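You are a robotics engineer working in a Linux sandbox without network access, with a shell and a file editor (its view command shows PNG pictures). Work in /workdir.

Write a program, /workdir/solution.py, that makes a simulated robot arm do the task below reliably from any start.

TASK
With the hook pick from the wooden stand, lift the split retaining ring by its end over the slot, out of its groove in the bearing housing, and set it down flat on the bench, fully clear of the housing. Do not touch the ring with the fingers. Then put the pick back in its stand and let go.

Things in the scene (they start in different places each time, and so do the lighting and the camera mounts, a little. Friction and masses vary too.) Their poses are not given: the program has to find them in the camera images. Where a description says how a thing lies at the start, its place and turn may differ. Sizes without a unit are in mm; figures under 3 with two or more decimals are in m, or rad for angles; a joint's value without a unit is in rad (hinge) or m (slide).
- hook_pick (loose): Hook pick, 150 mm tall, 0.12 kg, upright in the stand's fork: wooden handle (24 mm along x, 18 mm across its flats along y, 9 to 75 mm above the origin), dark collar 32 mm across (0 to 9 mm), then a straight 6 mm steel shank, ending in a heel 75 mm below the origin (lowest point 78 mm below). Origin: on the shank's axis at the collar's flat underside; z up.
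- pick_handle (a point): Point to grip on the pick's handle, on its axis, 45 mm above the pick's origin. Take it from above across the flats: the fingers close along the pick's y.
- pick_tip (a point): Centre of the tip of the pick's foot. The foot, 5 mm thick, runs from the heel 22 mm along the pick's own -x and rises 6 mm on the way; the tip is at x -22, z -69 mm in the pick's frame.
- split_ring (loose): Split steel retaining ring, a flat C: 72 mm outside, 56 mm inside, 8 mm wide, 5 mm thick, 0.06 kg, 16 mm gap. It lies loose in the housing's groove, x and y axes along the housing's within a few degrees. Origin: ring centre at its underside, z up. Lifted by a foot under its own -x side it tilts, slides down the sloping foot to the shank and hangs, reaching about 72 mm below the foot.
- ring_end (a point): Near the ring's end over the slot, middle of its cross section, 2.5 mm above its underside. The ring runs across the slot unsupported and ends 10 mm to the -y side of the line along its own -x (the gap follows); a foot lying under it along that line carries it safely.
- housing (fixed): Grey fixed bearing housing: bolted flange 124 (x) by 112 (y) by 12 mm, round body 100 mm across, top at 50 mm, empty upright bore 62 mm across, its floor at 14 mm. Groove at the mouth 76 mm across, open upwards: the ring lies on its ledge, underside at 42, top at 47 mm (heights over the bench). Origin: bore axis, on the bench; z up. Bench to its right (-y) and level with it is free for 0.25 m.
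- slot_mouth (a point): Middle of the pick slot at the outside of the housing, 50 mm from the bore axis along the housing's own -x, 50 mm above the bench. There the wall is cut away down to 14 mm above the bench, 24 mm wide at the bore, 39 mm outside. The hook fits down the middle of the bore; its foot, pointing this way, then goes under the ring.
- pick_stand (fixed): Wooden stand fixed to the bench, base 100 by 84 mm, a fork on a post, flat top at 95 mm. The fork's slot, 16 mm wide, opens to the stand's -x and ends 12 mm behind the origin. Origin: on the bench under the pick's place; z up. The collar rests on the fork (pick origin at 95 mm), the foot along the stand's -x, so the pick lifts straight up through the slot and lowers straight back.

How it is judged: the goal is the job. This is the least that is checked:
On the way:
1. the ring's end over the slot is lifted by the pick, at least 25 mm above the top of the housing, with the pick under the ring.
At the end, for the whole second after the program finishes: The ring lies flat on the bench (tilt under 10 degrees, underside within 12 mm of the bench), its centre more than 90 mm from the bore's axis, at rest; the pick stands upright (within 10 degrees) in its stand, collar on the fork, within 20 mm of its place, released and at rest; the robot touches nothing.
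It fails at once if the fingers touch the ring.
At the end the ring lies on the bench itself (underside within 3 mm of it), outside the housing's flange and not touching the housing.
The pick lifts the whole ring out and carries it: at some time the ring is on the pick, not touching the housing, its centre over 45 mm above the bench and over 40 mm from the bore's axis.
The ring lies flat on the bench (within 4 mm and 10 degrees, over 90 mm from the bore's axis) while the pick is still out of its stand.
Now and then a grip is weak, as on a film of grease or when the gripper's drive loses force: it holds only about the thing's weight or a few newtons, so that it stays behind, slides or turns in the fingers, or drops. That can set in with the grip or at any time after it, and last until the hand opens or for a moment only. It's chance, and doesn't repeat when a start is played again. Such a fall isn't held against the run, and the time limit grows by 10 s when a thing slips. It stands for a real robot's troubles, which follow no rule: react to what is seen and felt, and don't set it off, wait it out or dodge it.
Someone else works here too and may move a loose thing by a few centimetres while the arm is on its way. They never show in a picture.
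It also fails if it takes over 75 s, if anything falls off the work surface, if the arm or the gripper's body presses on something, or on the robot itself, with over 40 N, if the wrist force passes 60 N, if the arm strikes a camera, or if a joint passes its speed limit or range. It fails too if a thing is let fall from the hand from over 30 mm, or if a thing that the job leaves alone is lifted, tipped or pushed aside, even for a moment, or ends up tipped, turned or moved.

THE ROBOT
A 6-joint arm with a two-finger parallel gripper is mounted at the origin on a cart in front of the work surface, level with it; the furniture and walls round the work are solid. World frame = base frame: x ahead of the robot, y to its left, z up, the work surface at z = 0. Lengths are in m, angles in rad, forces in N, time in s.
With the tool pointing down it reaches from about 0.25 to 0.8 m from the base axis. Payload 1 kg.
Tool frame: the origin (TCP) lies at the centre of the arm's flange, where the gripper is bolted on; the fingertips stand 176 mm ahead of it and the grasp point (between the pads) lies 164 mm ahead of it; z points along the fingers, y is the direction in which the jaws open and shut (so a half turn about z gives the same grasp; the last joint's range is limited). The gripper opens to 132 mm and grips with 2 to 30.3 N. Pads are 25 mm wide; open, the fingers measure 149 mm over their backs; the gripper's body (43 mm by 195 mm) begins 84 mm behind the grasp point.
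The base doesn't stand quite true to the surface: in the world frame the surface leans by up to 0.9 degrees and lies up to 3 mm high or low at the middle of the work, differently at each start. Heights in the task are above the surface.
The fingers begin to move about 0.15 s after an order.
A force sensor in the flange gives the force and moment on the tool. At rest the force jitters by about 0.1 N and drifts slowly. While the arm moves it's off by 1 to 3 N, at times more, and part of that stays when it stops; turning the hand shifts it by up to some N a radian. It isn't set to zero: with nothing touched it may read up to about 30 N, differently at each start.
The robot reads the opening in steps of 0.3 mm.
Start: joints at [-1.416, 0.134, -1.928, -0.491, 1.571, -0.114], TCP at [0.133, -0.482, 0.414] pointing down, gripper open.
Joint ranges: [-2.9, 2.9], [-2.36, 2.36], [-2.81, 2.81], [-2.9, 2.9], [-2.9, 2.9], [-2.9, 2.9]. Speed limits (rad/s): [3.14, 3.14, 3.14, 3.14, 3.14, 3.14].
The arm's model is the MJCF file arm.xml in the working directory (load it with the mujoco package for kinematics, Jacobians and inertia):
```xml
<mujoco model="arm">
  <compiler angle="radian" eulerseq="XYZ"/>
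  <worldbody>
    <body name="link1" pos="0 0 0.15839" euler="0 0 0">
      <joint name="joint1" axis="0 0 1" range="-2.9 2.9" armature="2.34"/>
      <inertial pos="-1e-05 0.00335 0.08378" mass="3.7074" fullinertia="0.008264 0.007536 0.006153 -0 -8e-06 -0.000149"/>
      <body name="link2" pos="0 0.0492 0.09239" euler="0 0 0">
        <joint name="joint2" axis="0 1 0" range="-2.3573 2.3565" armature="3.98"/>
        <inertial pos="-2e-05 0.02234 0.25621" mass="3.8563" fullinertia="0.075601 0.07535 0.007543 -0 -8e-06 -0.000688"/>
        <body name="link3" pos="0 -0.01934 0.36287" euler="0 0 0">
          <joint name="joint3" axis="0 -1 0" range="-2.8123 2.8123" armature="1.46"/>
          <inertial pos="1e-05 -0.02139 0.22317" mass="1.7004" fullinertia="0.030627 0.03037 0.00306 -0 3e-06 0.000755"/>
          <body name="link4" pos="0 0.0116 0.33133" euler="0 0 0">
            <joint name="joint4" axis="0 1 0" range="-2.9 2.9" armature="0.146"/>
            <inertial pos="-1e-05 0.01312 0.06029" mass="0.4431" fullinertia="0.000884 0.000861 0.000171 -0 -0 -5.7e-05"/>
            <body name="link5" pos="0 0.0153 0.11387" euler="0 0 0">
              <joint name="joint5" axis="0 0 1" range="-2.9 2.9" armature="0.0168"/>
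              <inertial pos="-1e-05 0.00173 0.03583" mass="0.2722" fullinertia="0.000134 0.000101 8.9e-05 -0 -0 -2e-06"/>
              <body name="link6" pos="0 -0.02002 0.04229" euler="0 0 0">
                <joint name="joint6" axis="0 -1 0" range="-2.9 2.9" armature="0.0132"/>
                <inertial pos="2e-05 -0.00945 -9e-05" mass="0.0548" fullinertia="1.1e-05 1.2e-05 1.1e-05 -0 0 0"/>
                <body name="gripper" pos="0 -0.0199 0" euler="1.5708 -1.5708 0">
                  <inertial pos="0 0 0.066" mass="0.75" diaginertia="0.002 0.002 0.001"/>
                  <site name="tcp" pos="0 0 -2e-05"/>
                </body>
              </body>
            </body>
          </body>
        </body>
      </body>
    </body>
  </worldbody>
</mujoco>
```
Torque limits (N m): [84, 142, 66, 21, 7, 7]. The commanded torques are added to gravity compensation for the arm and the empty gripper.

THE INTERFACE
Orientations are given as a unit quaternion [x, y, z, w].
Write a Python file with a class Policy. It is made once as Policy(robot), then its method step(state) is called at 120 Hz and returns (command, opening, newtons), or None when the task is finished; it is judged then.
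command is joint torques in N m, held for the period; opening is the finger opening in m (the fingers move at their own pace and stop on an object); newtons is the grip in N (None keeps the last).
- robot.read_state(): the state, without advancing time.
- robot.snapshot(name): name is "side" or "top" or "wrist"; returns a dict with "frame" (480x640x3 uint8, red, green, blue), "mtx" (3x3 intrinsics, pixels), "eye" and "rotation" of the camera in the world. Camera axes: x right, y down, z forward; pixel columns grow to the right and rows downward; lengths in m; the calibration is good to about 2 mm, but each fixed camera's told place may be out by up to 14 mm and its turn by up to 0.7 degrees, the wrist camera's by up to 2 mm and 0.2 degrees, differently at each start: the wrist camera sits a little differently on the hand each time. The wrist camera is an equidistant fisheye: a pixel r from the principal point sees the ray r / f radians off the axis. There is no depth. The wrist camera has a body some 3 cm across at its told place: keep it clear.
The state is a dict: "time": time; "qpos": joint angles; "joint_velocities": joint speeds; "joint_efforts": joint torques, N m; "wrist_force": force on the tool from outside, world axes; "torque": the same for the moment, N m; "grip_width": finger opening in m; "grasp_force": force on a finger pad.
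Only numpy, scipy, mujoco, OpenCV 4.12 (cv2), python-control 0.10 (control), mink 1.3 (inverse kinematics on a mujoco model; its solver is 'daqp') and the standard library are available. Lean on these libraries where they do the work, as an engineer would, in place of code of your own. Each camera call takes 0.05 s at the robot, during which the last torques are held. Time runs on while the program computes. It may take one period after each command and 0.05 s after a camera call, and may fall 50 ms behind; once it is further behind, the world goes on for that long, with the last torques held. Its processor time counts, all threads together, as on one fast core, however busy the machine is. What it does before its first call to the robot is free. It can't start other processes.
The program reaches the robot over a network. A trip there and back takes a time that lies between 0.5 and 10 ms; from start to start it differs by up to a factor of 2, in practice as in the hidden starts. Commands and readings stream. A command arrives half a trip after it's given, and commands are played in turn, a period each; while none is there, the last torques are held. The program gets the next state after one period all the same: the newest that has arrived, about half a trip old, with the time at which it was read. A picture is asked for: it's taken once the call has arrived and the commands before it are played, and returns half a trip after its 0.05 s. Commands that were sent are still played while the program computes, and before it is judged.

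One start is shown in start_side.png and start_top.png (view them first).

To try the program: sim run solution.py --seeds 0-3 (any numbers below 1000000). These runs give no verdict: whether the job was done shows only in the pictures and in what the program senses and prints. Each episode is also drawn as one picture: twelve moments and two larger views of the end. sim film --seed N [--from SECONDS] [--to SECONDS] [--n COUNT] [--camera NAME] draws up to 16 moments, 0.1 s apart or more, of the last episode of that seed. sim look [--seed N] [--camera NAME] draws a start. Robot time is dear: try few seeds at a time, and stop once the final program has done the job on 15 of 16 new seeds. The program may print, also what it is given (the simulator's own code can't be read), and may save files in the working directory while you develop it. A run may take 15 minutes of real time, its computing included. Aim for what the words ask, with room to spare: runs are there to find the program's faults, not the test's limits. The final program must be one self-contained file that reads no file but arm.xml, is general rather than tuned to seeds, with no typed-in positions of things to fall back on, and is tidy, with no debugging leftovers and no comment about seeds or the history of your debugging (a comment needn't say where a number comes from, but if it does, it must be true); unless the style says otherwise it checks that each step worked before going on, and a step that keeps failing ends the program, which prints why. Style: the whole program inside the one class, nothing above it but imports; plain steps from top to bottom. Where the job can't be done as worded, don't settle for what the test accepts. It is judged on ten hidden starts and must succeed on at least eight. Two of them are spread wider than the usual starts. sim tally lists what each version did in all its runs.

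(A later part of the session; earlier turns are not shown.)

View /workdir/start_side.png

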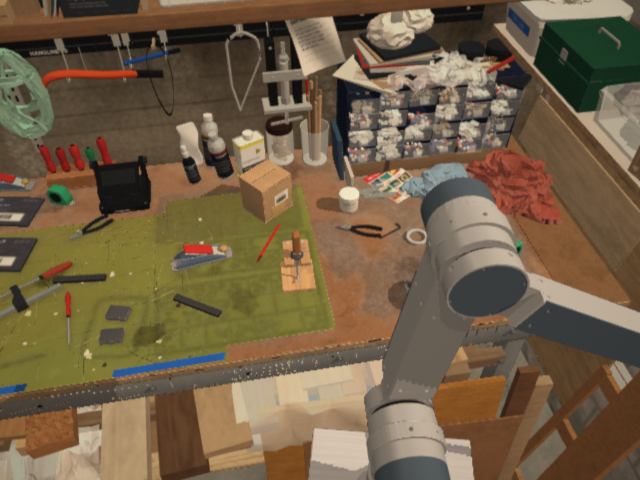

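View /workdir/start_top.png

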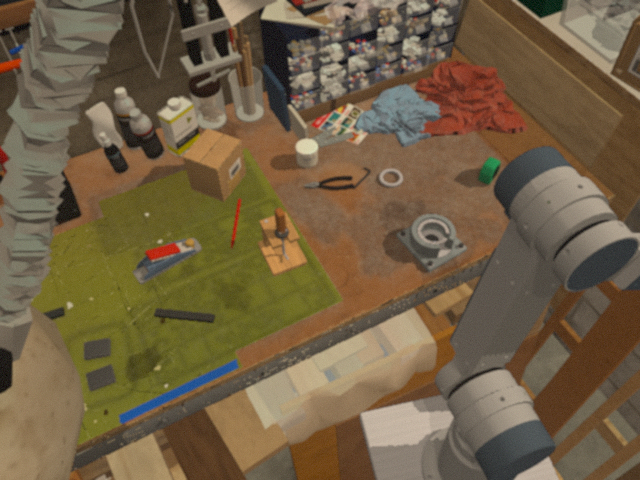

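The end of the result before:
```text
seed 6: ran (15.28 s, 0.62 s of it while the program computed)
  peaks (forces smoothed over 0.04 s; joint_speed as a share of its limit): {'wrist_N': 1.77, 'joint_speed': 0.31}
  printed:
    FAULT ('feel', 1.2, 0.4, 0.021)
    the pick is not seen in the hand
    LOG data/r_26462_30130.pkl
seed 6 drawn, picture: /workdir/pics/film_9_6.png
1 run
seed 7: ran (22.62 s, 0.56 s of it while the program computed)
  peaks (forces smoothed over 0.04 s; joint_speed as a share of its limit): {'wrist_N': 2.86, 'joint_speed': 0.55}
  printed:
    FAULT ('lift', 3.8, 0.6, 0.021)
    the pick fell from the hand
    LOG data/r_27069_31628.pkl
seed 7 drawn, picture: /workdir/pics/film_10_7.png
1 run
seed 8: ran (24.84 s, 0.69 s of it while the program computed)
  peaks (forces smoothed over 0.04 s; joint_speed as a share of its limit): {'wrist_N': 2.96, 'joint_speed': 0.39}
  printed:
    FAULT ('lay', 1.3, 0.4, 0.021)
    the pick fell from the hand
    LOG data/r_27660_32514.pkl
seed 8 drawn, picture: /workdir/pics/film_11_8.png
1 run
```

```bash
cd /workdir; python -c "
exec(open('dev/ld.py').read())
O=[]
for s in (6,7,8):
    log,pics,notes,fr=load(s); print(notes[-3:],len(pics))
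    O+=[p['frame'][...,::-1] for p in (pics[-4],pics[-3],pics[-1])]
tile(O,3,'m.png')"
```

View /workdir/m.png

```text
['10.48 FAULT', '11.15 pic 10 pick_part HAND [-1.2, -1.2, -45.1, 0.0, 1.4, 0.0] 0.25', '11.15 pic 10 pick_part HAND [5.4, -1.0, -18.6, 0.0, 10.2, 0.0] 0.38'] 15
['17.41 FAULT', '17.73 pic 14 pick_part HAND [1.6, 0.1, -40.4, 0.0, 0.3, -0.0] 0.39', '17.73 pic 14 pick_part HAND [-1.4, 1.4, -73.4, -0.0, -0.4, 0.0] 0.96'] 19
['16.98 pic 14 pick_part HAND [0.1, 0.4, -44.3, 0.0, 0.9, 0.0] 0.93', '18.77 pic 15 pick_part HAND [-0.0, 0.4, -44.9, -0.0, 0.9, 0.0] 0.89', '20.08 FAULT'] 20
```

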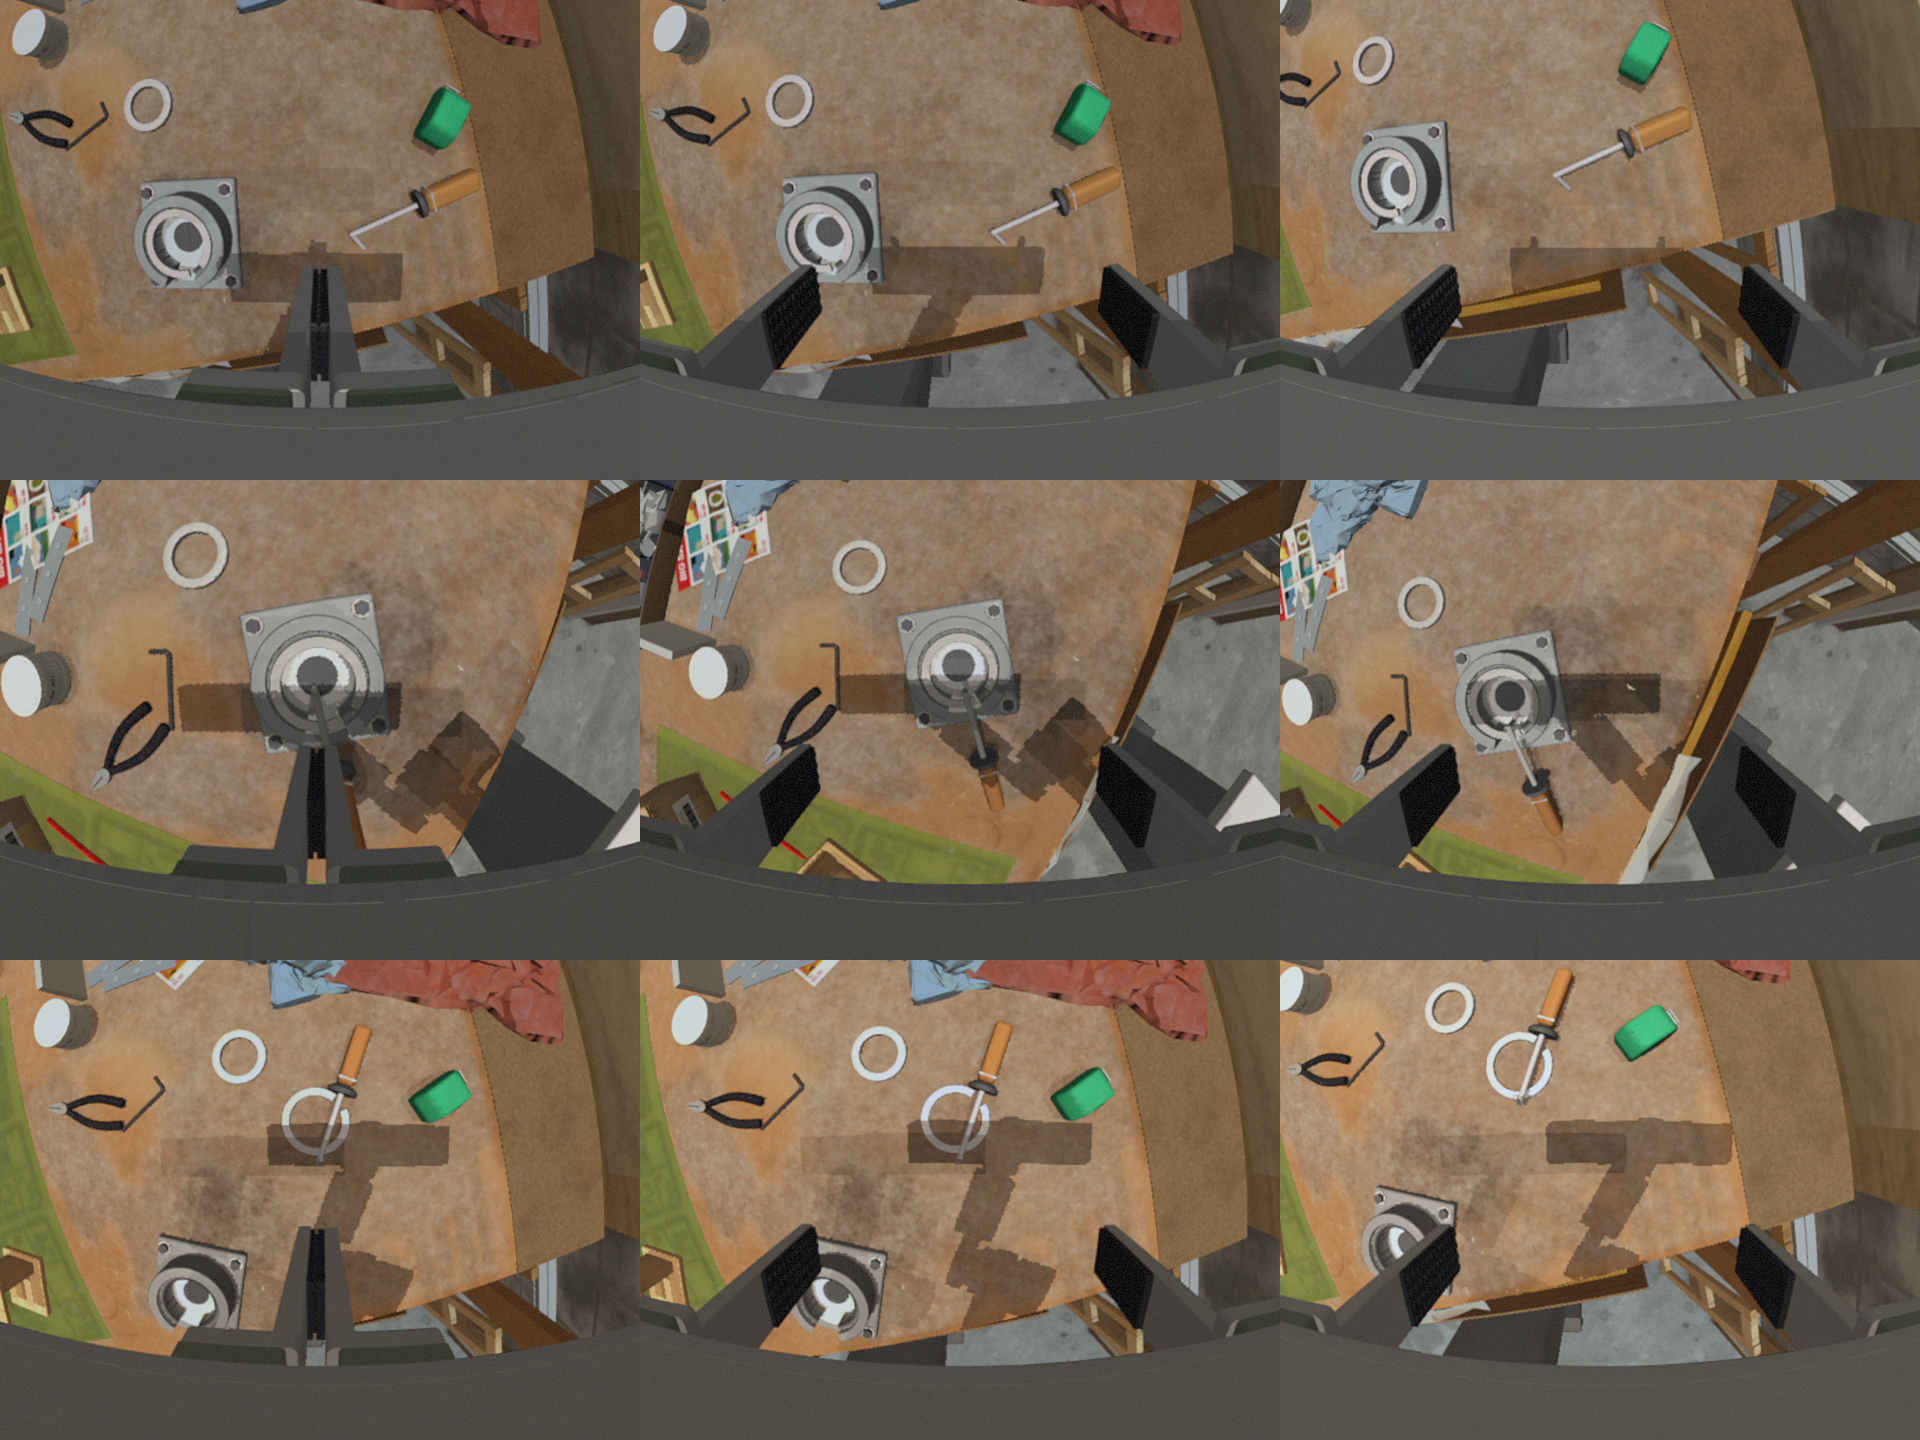

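```bash
cd /workdir; python - <<'E'
s=open('solution.py').read()
def between(s,a,b,new):
    i=s.index(a); j=s.index(b,i); return s[:i]+new+s[j:]
s=between(s,"        self.held = None  # the pick","        self.job =",'''        self.held = None  # the pick's frame in the hand's, while it is held
        self.lost_at = None  # where the pick was last had, while it is neither held nor in its stand
        self.ring_seen_at = None  # where the ring was last had, once it has left its groove
        self.pick_turn = 0.0  # of the pick in its stand
        self.bench_felt = self.ring_down = False
''')
s=s.replace("    JOINT_SPEED = 1.8\n","    JOINT_SPEED = 1.8\n    ATTEMPTS = 5\n")
s=between(s,"    def run(self):","    def survey",'''    def run(self):
        yield from self.survey()
        for _ in range(self.ATTEMPTS):
            try:
                yield from self.tidy_up()
                if not self.ring_down:
                    yield from self.take_pick()
                    yield from self.feel_bench()
                    yield from self.lift_ring()
                    yield from self.lay_ring()
                    yield from self.free_foot()
                    yield from self.return_pick()
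                print("Done: the ring lies on the bench and the pick is in its stand")
                return
            except self.Setback as setback:
                print(f"Setback at {self.state['time']:.1f} s: {setback}")
        raise self.Setback(f"{self.ATTEMPTS} attempts have failed")

''')
s=s.replace("self.search(top, part","self.search([top], part").replace("self.search(views[0], part","self.search(views, part")
s=s.replace('''np.arange(-0.55, 0.55, 0.007))''','''np.arange(-0.62, 0.62, 0.007))''')
s=s.replace('''            yield from self.move(self.pose(*self.apply(frame, (-0.03, side, 0))[:2], self.TRAVEL_HEIGHT, self.yaw_of(frame)))
''','''            place = self.apply(self.upright(frame[:2, 3], self.TRAVEL_HEIGHT), (-0.035, side, 0))
            yield from self.move(self.pose(*place, self.yaw_of(frame)))
''')
s=between(s,"    def find_pick_in_stand","    # ------------------------------------------------------------------ motion",'''    def take_pick(self):
        """Grip the handle and lift the pick out of its stand."""
        if np.linalg.norm(self.hand()[:2, 3] - self.seat[:2, 3]) > 0.05:
            yield from self.move(self.seat @ self.pose(z=0.13))
        self.opening = 0.07
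        for _ in range(2):  # the second look, from the gripping place, shows if the pick has been moved meanwhile
            pick = yield from self.check_stand()
            if not (yield from self.move(pick @ self.pose(z=self.HANDLE), speed=0.25, limit=10)):
                yield from self.move(self.seat @ self.pose(z=0.13))
                raise self.Setback("the fingers met something on their way to the handle")
        yield from self.grip([self.pose(z=-self.HANDLE)])
        for rise in (0.012, 0.1):
            clear = yield from self.move_heel(self.seat @ self.pose(z=self.HEEL + rise), speed=0.2, limit=10)
            yield from self.require_grip()
            if not clear:
                raise self.Setback("the pick caught in its stand")

    def feel_bench(self):
        """Touch the bench with the heel where the ring is to go: laying it down needs that height exactly."""
        if self.bench_felt:
            return
        yield from self.move_heel(self.spot @ self.pose(z=0.125))
        yield from self.require_grip()
        yield from self.move_heel(self.spot @ self.pose(z=0.014), speed=0.25, limit=7)
        touched = not (yield from self.move_heel(self.spot @ self.pose(z=-0.007), speed=0.025, limit=4))
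        height = self.heel()[2, 3] - 0.003
        yield from self.move_heel(self.spot @ self.pose(z=0.085), speed=0.3)
        yield from self.require_grip()
        if not touched or abs(height - self.spot[2, 3]) > 0.009:
            raise self.Setback("the bench was not felt where it should be")
        self.spot[2, 3], self.bench_felt = height, True

    def lift_ring(self):
        """Put the foot under the ring, turned a little away from its gap, and lift until the ring hangs free."""
        def heel(x, z):
            return self.housing @ self.pose(yaw=np.radians(-9)) @ self.pose(x, 0, z)

        if self.bench_felt and self.heel()[2, 3] > 0.105:
            yield from self.move_heel(heel(0.008, 0.125))
        yield from self.move_heel(heel(0.008, 0.085))
        yield from self.require_grip()
        way_in = [heel(0.008, 0.085), heel(0.008, 0.026), heel(-0.022, 0.026), heel(-0.022, 0.048)]
        for done, goal in enumerate(way_in[1:], 1):
            free = yield from self.move_heel(goal, speed=0.1, limit=7)
            if not (yield from self.check_grip()) or not free:
                for back in way_in[done - 1::-1]:
                    yield from self.move_heel(back, speed=0.1, limit=7)
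                raise self.Setback("the grip is not sound" if free else "the hook met something in the housing")
        self.ring_seen_at = self.housing[:2, 3]
        yield from self.move_heel(heel(-0.022, 0.135), speed=0.1, limit=12)
        yield from self.check_grip()
        if self.ring_in_groove(self.view):
            self.ring_seen_at = None
            raise self.Setback("the ring stayed in its groove")

    def lay_ring(self):
        """Trail the hanging ring onto the bench until it lies with only its near side on the foot."""
        self.ring_seen_at = self.spot[:2, 3]
        yield from self.move_heel(self.spot @ self.pose(0.08, 0, 0.135), speed=0.22)
        yield from self.check_grip()
        yield from self.move_heel(self.spot @ self.pose(0.08, 0, 0.072), speed=0.14, limit=9)
        yield from self.check_grip()
        # Touch down briskly and at a shallow angle: a ring left standing on its rim rolls its gap round to the foot.
        sweep = [(0.055, 0.0635), (0.03, 0.0595), (0.005, 0.0535), (-0.02, 0.042), (-0.039, 0.026), (-0.05, 0.008)]
        yield from self.move_heel(*(self.spot @ self.pose(x, 0, z) for x, z in sweep), speed=0.24, limit=9)
        yield from self.check_grip()

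    def free_foot(self):
        """Slope the foot down, so that the ring slides off it, and draw it back into the ring's hole."""
        def heel(x, tilt, rise=0.0):
            drop = max(0.022 * np.sin(tilt) - 0.006 * np.cos(tilt), 0.0)
            return self.spot @ self.pose(x, 0, 0.006 + drop + rise, pitch=-tilt)

        for x, tilt in ((-0.05, np.radians(35)), (-0.017, np.radians(42))):
            yield from self.move_heel(heel(x, tilt), speed=0.3, limit=9)
            if not (yield from self.check_grip()):
                tilt = np.arcsin(self.heel()[2, 0])
            yield from self.move_heel(heel(x + 0.033, tilt), speed=0.08, limit=7)
            yield from self.check_grip()
            ring = self.find_ring(self.view, self.heel()[:2, 3], 0.05)
            if ring is None or ring[0, 3] - self.apply(self.heel(), (-0.022, 0, 0.006))[0] < 0.025:
                break
        else:
            print("The ring follows the foot; trying to lift the pick off it all the same")
        yield from self.move_heel(heel(x + 0.031, tilt, 0.025), speed=0.15)
        yield from self.move_heel(self.spot @ self.pose(x, 0, 0.125))
        yield from self.check_grip()
        self.ring_down = self.clear_of_housing(self.find_ring(self.view, self.spot[:2, 3], 0.1))
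        if not self.ring_down:
            raise self.Setback("the ring is not seen lying clear of the housing")

    def return_pick(self):
        """Lower the pick onto the fork, let go and see that it stands."""
        if np.linalg.norm(self.heel()[:2, 3] - self.seat[:2, 3]) > 0.035 or self.heel()[2, 3] > self.seat[2, 3]:
            if self.heel()[2, 3] < self.seat[2, 3] + 0.012:
                yield from self.move_heel(self.pose(z=self.seat[2, 3] + 0.028 - self.heel()[2, 3]) @ self.heel())
            self.pick_turn, way_in = self.choose_way_into_stand()
            yield from self.move_heel(way_in[0])
            yield from self.check_grip()
        else:
            self.pick_turn, way_in = 0.0, [None, self.seat @ self.pose(z=self.HEEL + 0.006)]
        for goal in way_in[1:]:
            if not (yield from self.move_heel(goal, speed=0.2, limit=8)):
                break
        yield from self.check_grip()
        yield from self.move_heel(way_in[-1] @ self.pose(z=-0.011), speed=0.03, limit=3)
        if np.linalg.norm(self.apply(self.heel(), (0, 0, -self.HEEL)) - self.seat[:3, 3]) > 0.011:
            yield from self.move_heel(self.pose(z=0.01) @ self.heel())
            raise self.Setback("the collar did not come down on the fork")
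        self.held, self.opening = None, 0.06
        yield from self.wait(0.4)
        yield from self.move(self.hand() @ self.pose(z=0.09), speed=0.3)
        if self.hand()[2, 2] < 0.95:
            yield from self.move(self.upright(self.seat[:2, 3], self.TRAVEL_HEIGHT + 0.01))
        yield from self.check_stand()

    def choose_way_into_stand(self):
        """The heel's way: down through the slot or, if the arm can only reach with the foot turned, in by its mouth."""
        carried = self.held @ self.pose(z=self.HEEL)
        for turn in np.radians([0, 40, -40, 80, -80]):
            x = -0.042 if turn else 0.0
            places = [(x, 0.028), (x, self.HEEL + 0.006)] + ([(0.0, self.HEEL + 0.006)] if turn else [])
            way = [self.seat @ self.pose(x, 0, z, turn) for x, z in places]
            if self.reachable(way, carried):
                return turn, way
        raise self.Setback("the stand cannot be reached with this hold on the pick")

    # ------------------------------------------------------------------ checks

    def check_stand(self):
        """The frame of the pick standing in its fork."""
        view = yield from self.look()
        view.blockers.append((self.stand_part, self.stand))
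        turns = [self.seat @ self.pose(yaw=self.pick_turn + yaw) for yaw in np.radians(np.arange(-40, 41, 10))]
        shifts = self.grid(np.arange(-0.034, 0.011, 0.001), np.arange(-0.007, 0.008, 0.001)) @ self.seat[:3, :3].T
        pick, support = self.refine([view], self.pick_part, self.search([view], self.pick_part, turns, shifts), (0, 1, 5))
        if support < 0.55:
            self.lost_at = self.seat[:2, 3]
            raise self.Setback("the pick is not in its stand")
        return pick

    def grip(self, guesses):
        """Close the fingers and measure how the pick sits in them, starting from guesses in the hand's frame."""
        self.opening = 0.0
        yield from self.wait(0.6)
        self.held = guesses[0]
        self.require_pick_in_hand()
        view = yield from self.look()
        self.held = max((self.fit_in_hand(view, guess) for guess in guesses), key=lambda fit: fit[1])[0]

    def fit_in_hand(self, view, guess):
        """Between the pads the pick can only slide along them and turn about the direction of closing."""
        hand, free = self.hand(), (0, 1, 2, 4)
        pick, support = self.refine([view], self.pick_part, hand @ guess, free, hand)
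        if support < 0.72:
            frames = [hand @ self.pose(pitch=pitch) @ self.pose(z=z) @ guess
                      for pitch in np.radians(np.arange(-48, 49, 4)) for z in (-0.026, 0.0, 0.026)]
            shifts = self.grid(np.arange(-0.015, 0.016, 0.001), [0], np.arange(-0.012, 0.013, 0.002)) @ hand[:3, :3].T
            other = self.refine([view], self.pick_part, self.search([view], self.pick_part, frames, shifts), free, hand)
            pick, support = max((pick, support), other, key=lambda fit: fit[1])
        return (np.linalg.inv(hand) @ pick if support > 0.5 else guess), support

    def check_grip(self):
        """Follow the pick if it has shifted in the fingers; False if it has, or if the grip has lost its force."""
        self.view = yield from self.look()
        self.require_pick_in_hand()
        seen, support = self.fit_in_hand(self.view, self.held)
        ends = [(0, 0, self.HEEL), (0, 0, self.HANDLE)]
        shift = np.linalg.norm(self.apply(seen, ends) - self.apply(self.held, ends), axis=1).max()
        if shift > 0.0035:
            print(f"The pick has shifted {1000 * shift:.0f} mm in the fingers at {self.state['time']:.1f} s")
            self.held = seen
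        self.view.blockers.append((self.pick_part, self.hand() @ self.held))
        return shift <= 0.0035 and support > 0.5 and self.state["grasp_force"] > 0.4 * self.GRIP_FORCE

    def require_grip(self):
        if not (yield from self.check_grip()):
            raise self.Setback("the grip is not sound")

    def require_pick_in_hand(self):
        if self.state["grip_width"] < 0.012:
            self.held, self.lost_at = None, self.hand()[:2, 3]
            raise self.Setback("the pick is not in the hand")

    def ring_in_groove(self, view):
        seats = self.grid(*[np.arange(-0.002, 0.0021, 0.0005)] * 2)
        ring = self.search([view], self.ring_part, [self.housing @ self.pose(z=0.042)], seats)
        return self.support([view], self.ring_part, ring) > 0.65

    def find_ring(self, view, near, reach):
        """The frame of the ring lying flat on the bench within reach of a place, or None."""
        steps = np.arange(-reach, reach, 0.003)
        ring = self.search([view], self.ring_part, [self.pose(*near, self.spot[2, 3])], self.grid(steps, steps))
        ring, support = self.refine([view], self.ring_part, ring, (0, 1))
        return ring if support > 0.6 else None

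    def clear_of_housing(self, ring):
        if ring is None:
            return False
        centre = self.apply(np.linalg.inv(self.housing), ring[:3, 3])[:2]
        return np.linalg.norm((abs(centre) - (0.062, 0.056)).clip(min=0)) > 0.037

    # ------------------------------------------------------------------ recovery

    def tidy_up(self):
        """After a setback: get the pick back into its stand, and see if the ring has come down where it may stay."""
        if self.lost_at is not None:
            yield from self.fetch_pick()
        if self.held is not None:
            yield from self.return_pick()
        if self.ring_seen_at is not None and not self.ring_down:
            view = yield from self.look_over(self.ring_seen_at, 0.28)
            self.ring_down = self.clear_of_housing(self.find_ring(view, self.ring_seen_at, 0.22))
            if not self.ring_down:
                if not self.ring_in_groove((yield from self.look_over(self.housing[:2, 3], self.TRAVEL_HEIGHT))):
                    raise self.Setback("the ring is neither in its groove nor flat on the bench, clear of the housing")
                self.ring_seen_at = None

    def look_over(self, place, height, side=0.0):
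        """A wrist picture from above a place, with the fingers out of the way."""
        hand = self.upright(place, height)
        self.opening = self.WIDE_OPEN
        yield from self.move(hand @ self.pose(min(-0.05, 0.7 - np.linalg.norm(place)), side))
        return (yield from self.look())

    def fetch_pick(self):
        """Find the fallen pick and take it up aslant, so that the hand can then stand it upright."""
        yield from self.move(self.pose(z=max(0.2 - self.hand()[2, 3], 0.03)) @ self.hand())
        if np.linalg.norm(self.lost_at - self.seat[:2, 3]) < 0.06:
            yield from self.look_over(self.seat[:2, 3], self.TRAVEL_HEIGHT)
            try:
                yield from self.check_stand()
                self.lost_at = None
                return
            except self.Setback:
                pass
        pick, ring = yield from self.find_fallen_pick()
        middle = self.upright(pick[:2, 3] * min(1.0, 0.68 / np.linalg.norm(pick[:2, 3])), 0.24)
        hand = self.choose_hold(pick, ring)
        self.opening = 0.05
        yield from self.move(self.pose(z=0.1) @ hand)
        arrived = yield from self.move(hand, speed=0.12, limit=8)
        if not arrived and self.hand()[2, 3] > hand[2, 3] + 0.006:
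            yield from self.move(self.pose(z=0.1) @ hand)
            raise self.Setback("the fingers met something on their way to the fallen pick")
        # The pads roll the handle onto one pair of its faces.
        expected = np.linalg.inv(self.hand()) @ pick
        roll = np.arctan2(expected[1, 0], expected[1, 1])
        square = roll / (np.pi / 2)
        turns = [round(square)] if abs(square - round(square)) < 0.25 else [np.floor(square), np.ceil(square)]
        self.lost_at = None
        yield from self.grip([expected @ self.pose(yaw=turn * np.pi / 2 - roll) for turn in turns])
        yield from self.move(self.pose(z=0.16) @ self.hand(), speed=0.2)
        yield from self.move(middle)
        yield from self.check_grip()

    def lying(self, place, yaw, slope, roll=np.pi / 2):
        """The pick with its grip point over a place and its handle pointing along yaw, sloping down to the bench."""
        height = self.spot[2, 3] + 0.011 + 0.03 * abs(np.sin(slope))
        return self.pose(*place, height, yaw, np.pi / 2 + slope) @ self.pose(z=-self.HANDLE, yaw=roll)

    def spot_fallen_pick(self, view, near):
        """Rough frame of the lying pick, its handle sought where the picture is most orange."""
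        shifts = self.grid(np.arange(-0.21, 0.21, 0.003), np.arange(-0.27, 0.27, 0.003))
        colour = self.sample(cv2.blur(view.colour, (7, 7)), self.project(view, shifts + (*near, 0.02))[None])[0]
        shifts = shifts[np.argsort(-np.minimum(colour[:, 1] / 2.0, colour[:, 2] / 1.2))[:2000]]
        frames = [self.lying(near, *np.radians(turn)) for turn in product(range(0, 360, 8), (5, 25))]
        return self.search([view], self.pick_part, frames, shifts)

    def fit_fallen_pick(self, views, rough):
        place, yaw = self.apply(rough, (0, 0, self.HANDLE))[:2], np.arctan2(rough[1, 2], rough[0, 2])
        frames = [self.lying(place, yaw + turn, slope)
                  for turn, slope in np.radians(list(product(range(-12, 13, 3), (-15, 5, 15, 25, 40))))]
        near = np.arange(-0.021, 0.022, 0.0015)
        pick = self.search(views, self.pick_part, frames, self.grid(near, near, (0.0, 0.012)))
        pick, _ = self.refine(views, self.pick_part, pick, range(5))
        fits = [self.refine(views, self.pick_part, pick @ self.pose(yaw=roll), range(6))
                for roll in np.radians(np.arange(0, 360, 45))]
        return max(fits, key=lambda fit: fit[1])

    def find_fallen_pick(self):
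        """The frames of the fallen pick and of the ring, if that lies near it."""
        for scale in (1.0, 0.75, 1.2):
            view = yield from self.look_over(scale * self.lost_at, 0.3)
            rough = self.spot_fallen_pick(view, scale * self.lost_at)
            views = []
            for side in (-0.07, 0.07):
                views.append((yield from self.look_over(rough[:2, 3], self.TRAVEL_HEIGHT, side)))
            pick, support = self.fit_fallen_pick(views, rough)
            if support > 0.6:
                self.lost_at = pick[:2, 3]
                return pick, self.find_ring(views[-1], pick[:2, 3], 0.12)
        raise self.Setback("the fallen pick was not found")

    def choose_hold(self, pick, ring):
        """The hand's frame for taking up the lying pick: leaning as far towards the handle's end as there is room."""
        boxes = [(self.stand, (-0.044, -0.044, 0.06, 0.044, 0.012)), (self.stand, (-0.032, -0.035, 0.055, 0.035, 0.1)),
                 (self.housing, (-0.064, -0.058, 0.064, 0.058, 0.018)), (self.housing, (-0.05, -0.05, 0.05, 0.05, 0.055))]
        if ring is not None:
            boxes.append((ring, (-0.038, -0.038, 0.038, 0.038, 0.015)))
        hull = np.vstack([self.grid((-0.0125, 0.0125), (-0.036, -0.012, 0.012, 0.036), np.linspace(-0.012, 0.08, 7)),
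                          self.grid((-0.024, 0.024), np.linspace(-0.1, 0.1, 9), (0.08, 0.12, 0.16)),
                          self.grid((0.05, 0.085), (-0.02, 0.02), (0.125,))])
        yaw = np.arctan2(pick[1, 2], pick[0, 2])
        for lean, turn, along in product(np.radians([45, 33, 20, 0]), (np.pi, 0.0), (0.04, 0.058)):
            x, y, z = self.apply(pick, (0, 0, along))
            lowest = self.spot[2, 3] + 0.004 + 0.012 * np.cos(lean) + 0.0125 * np.sin(lean)
            hand = self.pose(x, y, max(z, lowest), yaw + turn, -lean if turn else lean)
            blocked = False
            for frame, (x0, y0, x1, y1, top) in boxes:
                points = self.apply(np.linalg.inv(frame) @ hand, hull)
                blocked |= np.all((points > (x0, y0, -1)) & (points < (x1, y1, top)), axis=1).any()
            if not blocked and self.reachable([self.pose(z=0.1) @ hand, hand, self.pose(z=0.16) @ hand], np.eye(4)):
                return hand
        raise self.Setback("there is no room to grip the fallen pick")

''')
s=s.replace('''    def solve(self, hand, joints):''','''    def heel(self):
        return self.hand() @ self.held @ self.pose(z=self.HEEL)

    def solve(self, hand, joints):''')
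s=s.replace('''                return joints if np.all(abs(joints) < self.model.jnt_range[:, 1] - 0.08) else None
''','''                in_range = np.all(abs(joints) < self.model.jnt_range[:, 1] - 0.08)
                return joints if in_range and self.configuration.data.xpos[1:, 2].min() > 0.09 else None
''').replace("put the hand at a frame; None if it is out of reach.","put the hand at a frame; None if out of reach or the wrist gets too low.")
s=s.replace('''    def move(self, *goals''','''    def reachable(self, goals, carried):
        path = [self.target]
        for goal in goals:
            path, _ = self.plan([self.hand(path[-1]) @ carried, goal], carried, path[-1])
            if path is None:
                return False
        return True

    def move(self, *goals''')
s=s.replace('''                raise self.Setback("the pick fell from the hand")
''','''                self.require_pick_in_hand()
''')
s=between(s,"    def close_hand","    def look(",'')
s=s.replace('''    @staticmethod
    def apply(''','''    def upright(self, place, height):
        """The hand pointing straight down over a place, its camera away from the base."""
        return self.pose(*place, height, np.arctan2(place[1], place[0]))

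    @staticmethod
    def apply(''')
s=between(s,"    def search(","    def match_edges",'''    def search(self, views, part, frames, shifts):
        """The frame, moved by one of the shifts, at which the part's outline best follows the pictures' edges."""
        best, best_score = frames[0], -np.inf
        for frame in frames:
            outlines = [(view, *self.outline(view, part, frame)) for view in views]
            candidates = np.float32(shifts)
            for count in (36, 240):
                scores = sum(self.agreement(*outline, candidates, count) for outline in outlines)
                candidates = candidates[np.argsort(-scores)[:150]]
            if scores.max() > best_score:
                best, best_score = self.pose(*candidates[0]) @ frame, scores.max()
        return best

    def agreement(self, view, points, normals, lengths, shifts, count):
        """For each shift, how well the picture's edges run along the outline at evenly spread points of it."""
        if len(points) < 20:
            return np.zeros(len(shifts))
        some = np.searchsorted(lengths.cumsum(), (np.arange(count) + 0.5) * lengths.sum() / count)
        x, y = np.float32(normals[some].T)
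        found = self.sample(view.direction, self.project(view, shifts[:, None] + np.float32(points[some])))
        return found.reshape(len(shifts), -1) @ np.c_[x * x - y * y, 2 * x * y].ravel() / count

''')
s=s.replace('''    def refine(self, views, part, frame, free):
        """Fit the free ones of a frame's own x, y, z, roll, pitch, yaw; also returns the share of the outline found."""
''','''    def refine(self, views, part, frame, free, axes=None):
        """Fit the free ones of x, y, z, roll, pitch, yaw (about the axes, or its own); the frame and its support."""
''').replace('''            return frame @ self.pose(*change[:3] / 1000, *change[:2:-1] / 50)
''','''            pivot = frame if axes is None else axes
            return pivot @ self.pose(*change[:3] / 1000, *change[:2:-1] / 50) @ np.linalg.inv(pivot) @ frame
''').replace('''    def support(self, views, part, frame):
''','''    def support(self, views, part, frame):
        """The share of the part's outline that lies on edges in the pictures."""
''')
open('solution.py','w').write(s)
E
cat > dev/t6.py <<'E'
exec(open('dev/ld.py').read())
O=[]
for s in (6,7,8):
    log,pics,notes,fr=load(s); vars(v).update(fr); W=[view(p) for p in pics[-4:]]; near=pics[-4]['hand'][:2,3]
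    for k in (1,2,3):
        t=time.time(); r=v.spot_fallen_pick(W[k],near); print(s,k,fmt(r),round(time.time()-t,2))
    t=time.time(); f,su=v.fit_fallen_pick(W[2:],r); print(' fit',fmt(f),f[:3,2],f[:3,0],su,round(time.time()-t,2))
    print(' rolls',[round(v.refine(W[2:],v.pick_part,f@v.pose(yaw=a),range(6))[1],2) for a in np.radians(np.arange(0,360,45))])
    O+=[draw(w,[(v.pick_part,f)],100,3) for w in W[1:]]
    r=v.find_ring(W[3],near,.22); print(' ring',None if r is None else fmt(r))
tile(O,3,'m.png')
seats=v.grid(*[np.arange(-0.002,0.0021,0.0005)]*2)
for s in (2,3,4,5,7,8):
    log,pics,notes,fr=load(s); vars(v).update(fr); out=[]
    for i in (1,2,12,13,15,20,21):
        if i>=len(pics) or (s>5 and i>15): continue
        w=view(pics[i]); 
        if i>10 and pics[i]['fits']: w.blockers.append((v.pick_part,pics[i]['fits'][0][1]))
        if i<20: r=v.search([w],v.ring_part,[v.housing@v.pose(z=.042)],seats); out.append((i,round(v.support([w],v.ring_part,r),2)))
        else:
            r=v.find_ring(w,v.spot[:2,3],.1); out.append((i,None if r is None else (fmt(np.linalg.inv(v.spot)@r)[:2].tolist(),round(v.support([w],v.ring_part,r),2))))
    print(s,str(out).replace('np.float64',''))
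E
OMP_NUM_THREADS=1 python dev/t6.py
```

View /workdir/m.png

```text
6 1 [ 615.  -316.8   44.7   18.     0.   115. ] 0.76
6 2 [ 607.9 -321.3   19.5   26.     0.    95. ] 0.44
6 3 [ 610.9 -324.3   19.5   26.     0.    95. ] 0.4
 fit [ 609.  -322.3   17.7   23.5  -31.7   91.9] [ 0.415 -0.909 -0.028] [0.78  0.34  0.525] 0.9465805168237196 0.67
 rolls [np.float64(0.95), np.float64(0.96), np.float64(0.85), np.float64(0.83), np.float64(0.87), np.float64(0.87), np.float64(0.84), np.float64(0.88)]
 ring None
7 1 [ 529.5   31.6   40.9 -134.     0.   115. ] 0.95
7 2 [ 527.2   33.    40.9 -126.     0.   115. ] 0.98
7 3 [ 529.5   28.6   40.9 -134.     0.   115. ] 0.93
 fit [ 529.3   31.2   33.3  139.7  -73.5 -179.7] [-0.735  0.616 -0.284] [-0.216  0.183  0.959] 0.8696039314362446 1.63
 rolls [np.float64(0.87), np.float64(0.87), np.float64(0.63), np.float64(0.7), np.float64(0.82), np.float64(0.74), np.float64(0.64), np.float64(0.72)]
 ring [604.8 -19.5  -1.8   0.    0.    0. ]
8 1 [ 726.8 -201.1   18.8   74.     0.    95. ] 0.62
8 2 [ 723.8 -201.1   18.8   74.     0.    95. ] 0.6
8 3 [ 723.8 -204.1   18.8   74.     0.    95. ] 0.64
 fit [ 724.6 -203.    16.1  172.    86.5 -168.8] [ 0.943 -0.328 -0.06 ] [-0.06   0.008 -0.998] 0.9072725433517048 1.03
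 rolls [np.float64(0.91), np.float64(0.77), np.float64(0.67), np.float64(0.84), np.float64(0.9), np.float64(0.8), np.float64(0.66), np.float64(0.82)]
 ring [ 695.9 -176.     1.3    0.     0.     0. ]
2 [(1, (0.82)), (2, (0.88)), (12, (0.87)), (13, (0.9)), (15, (0.35)), (20, ([-35.6, 0.3], (0.98))), (21, ([-35.0, 0.1], (0.95)))]
3 [(1, (0.92)), (2, (0.93)), (12, (0.94)), (13, (0.84)), (15, (0.44)), (20, ([-32.9, -1.0], (0.98))), (21, ([-31.8, -0.7], (0.94)))]
4 [(1, (0.94)), (2, (0.91)), (12, (0.91)), (13, (0.92)), (15, (0.45)), (20, ([-46.6, -0.0], (1.0))), (21, ([-47.9, 0.3], (0.93)))]
5 [(1, (0.95)), (2, (0.96)), (12, (0.94)), (13, (0.9)), (15, (0.44)), (20, ([-31.1, -1.2], (1.0))), (21, ([-31.3, -1.3], (0.94)))]
7 [(1, (0.88)), (2, (0.98)), (12, (0.83)), (13, (0.9)), (15, (0.83))]
8 [(1, (0.78)), (2, (0.88)), (12, (0.87)), (13, (0.94)), (15, (0.57))]
```

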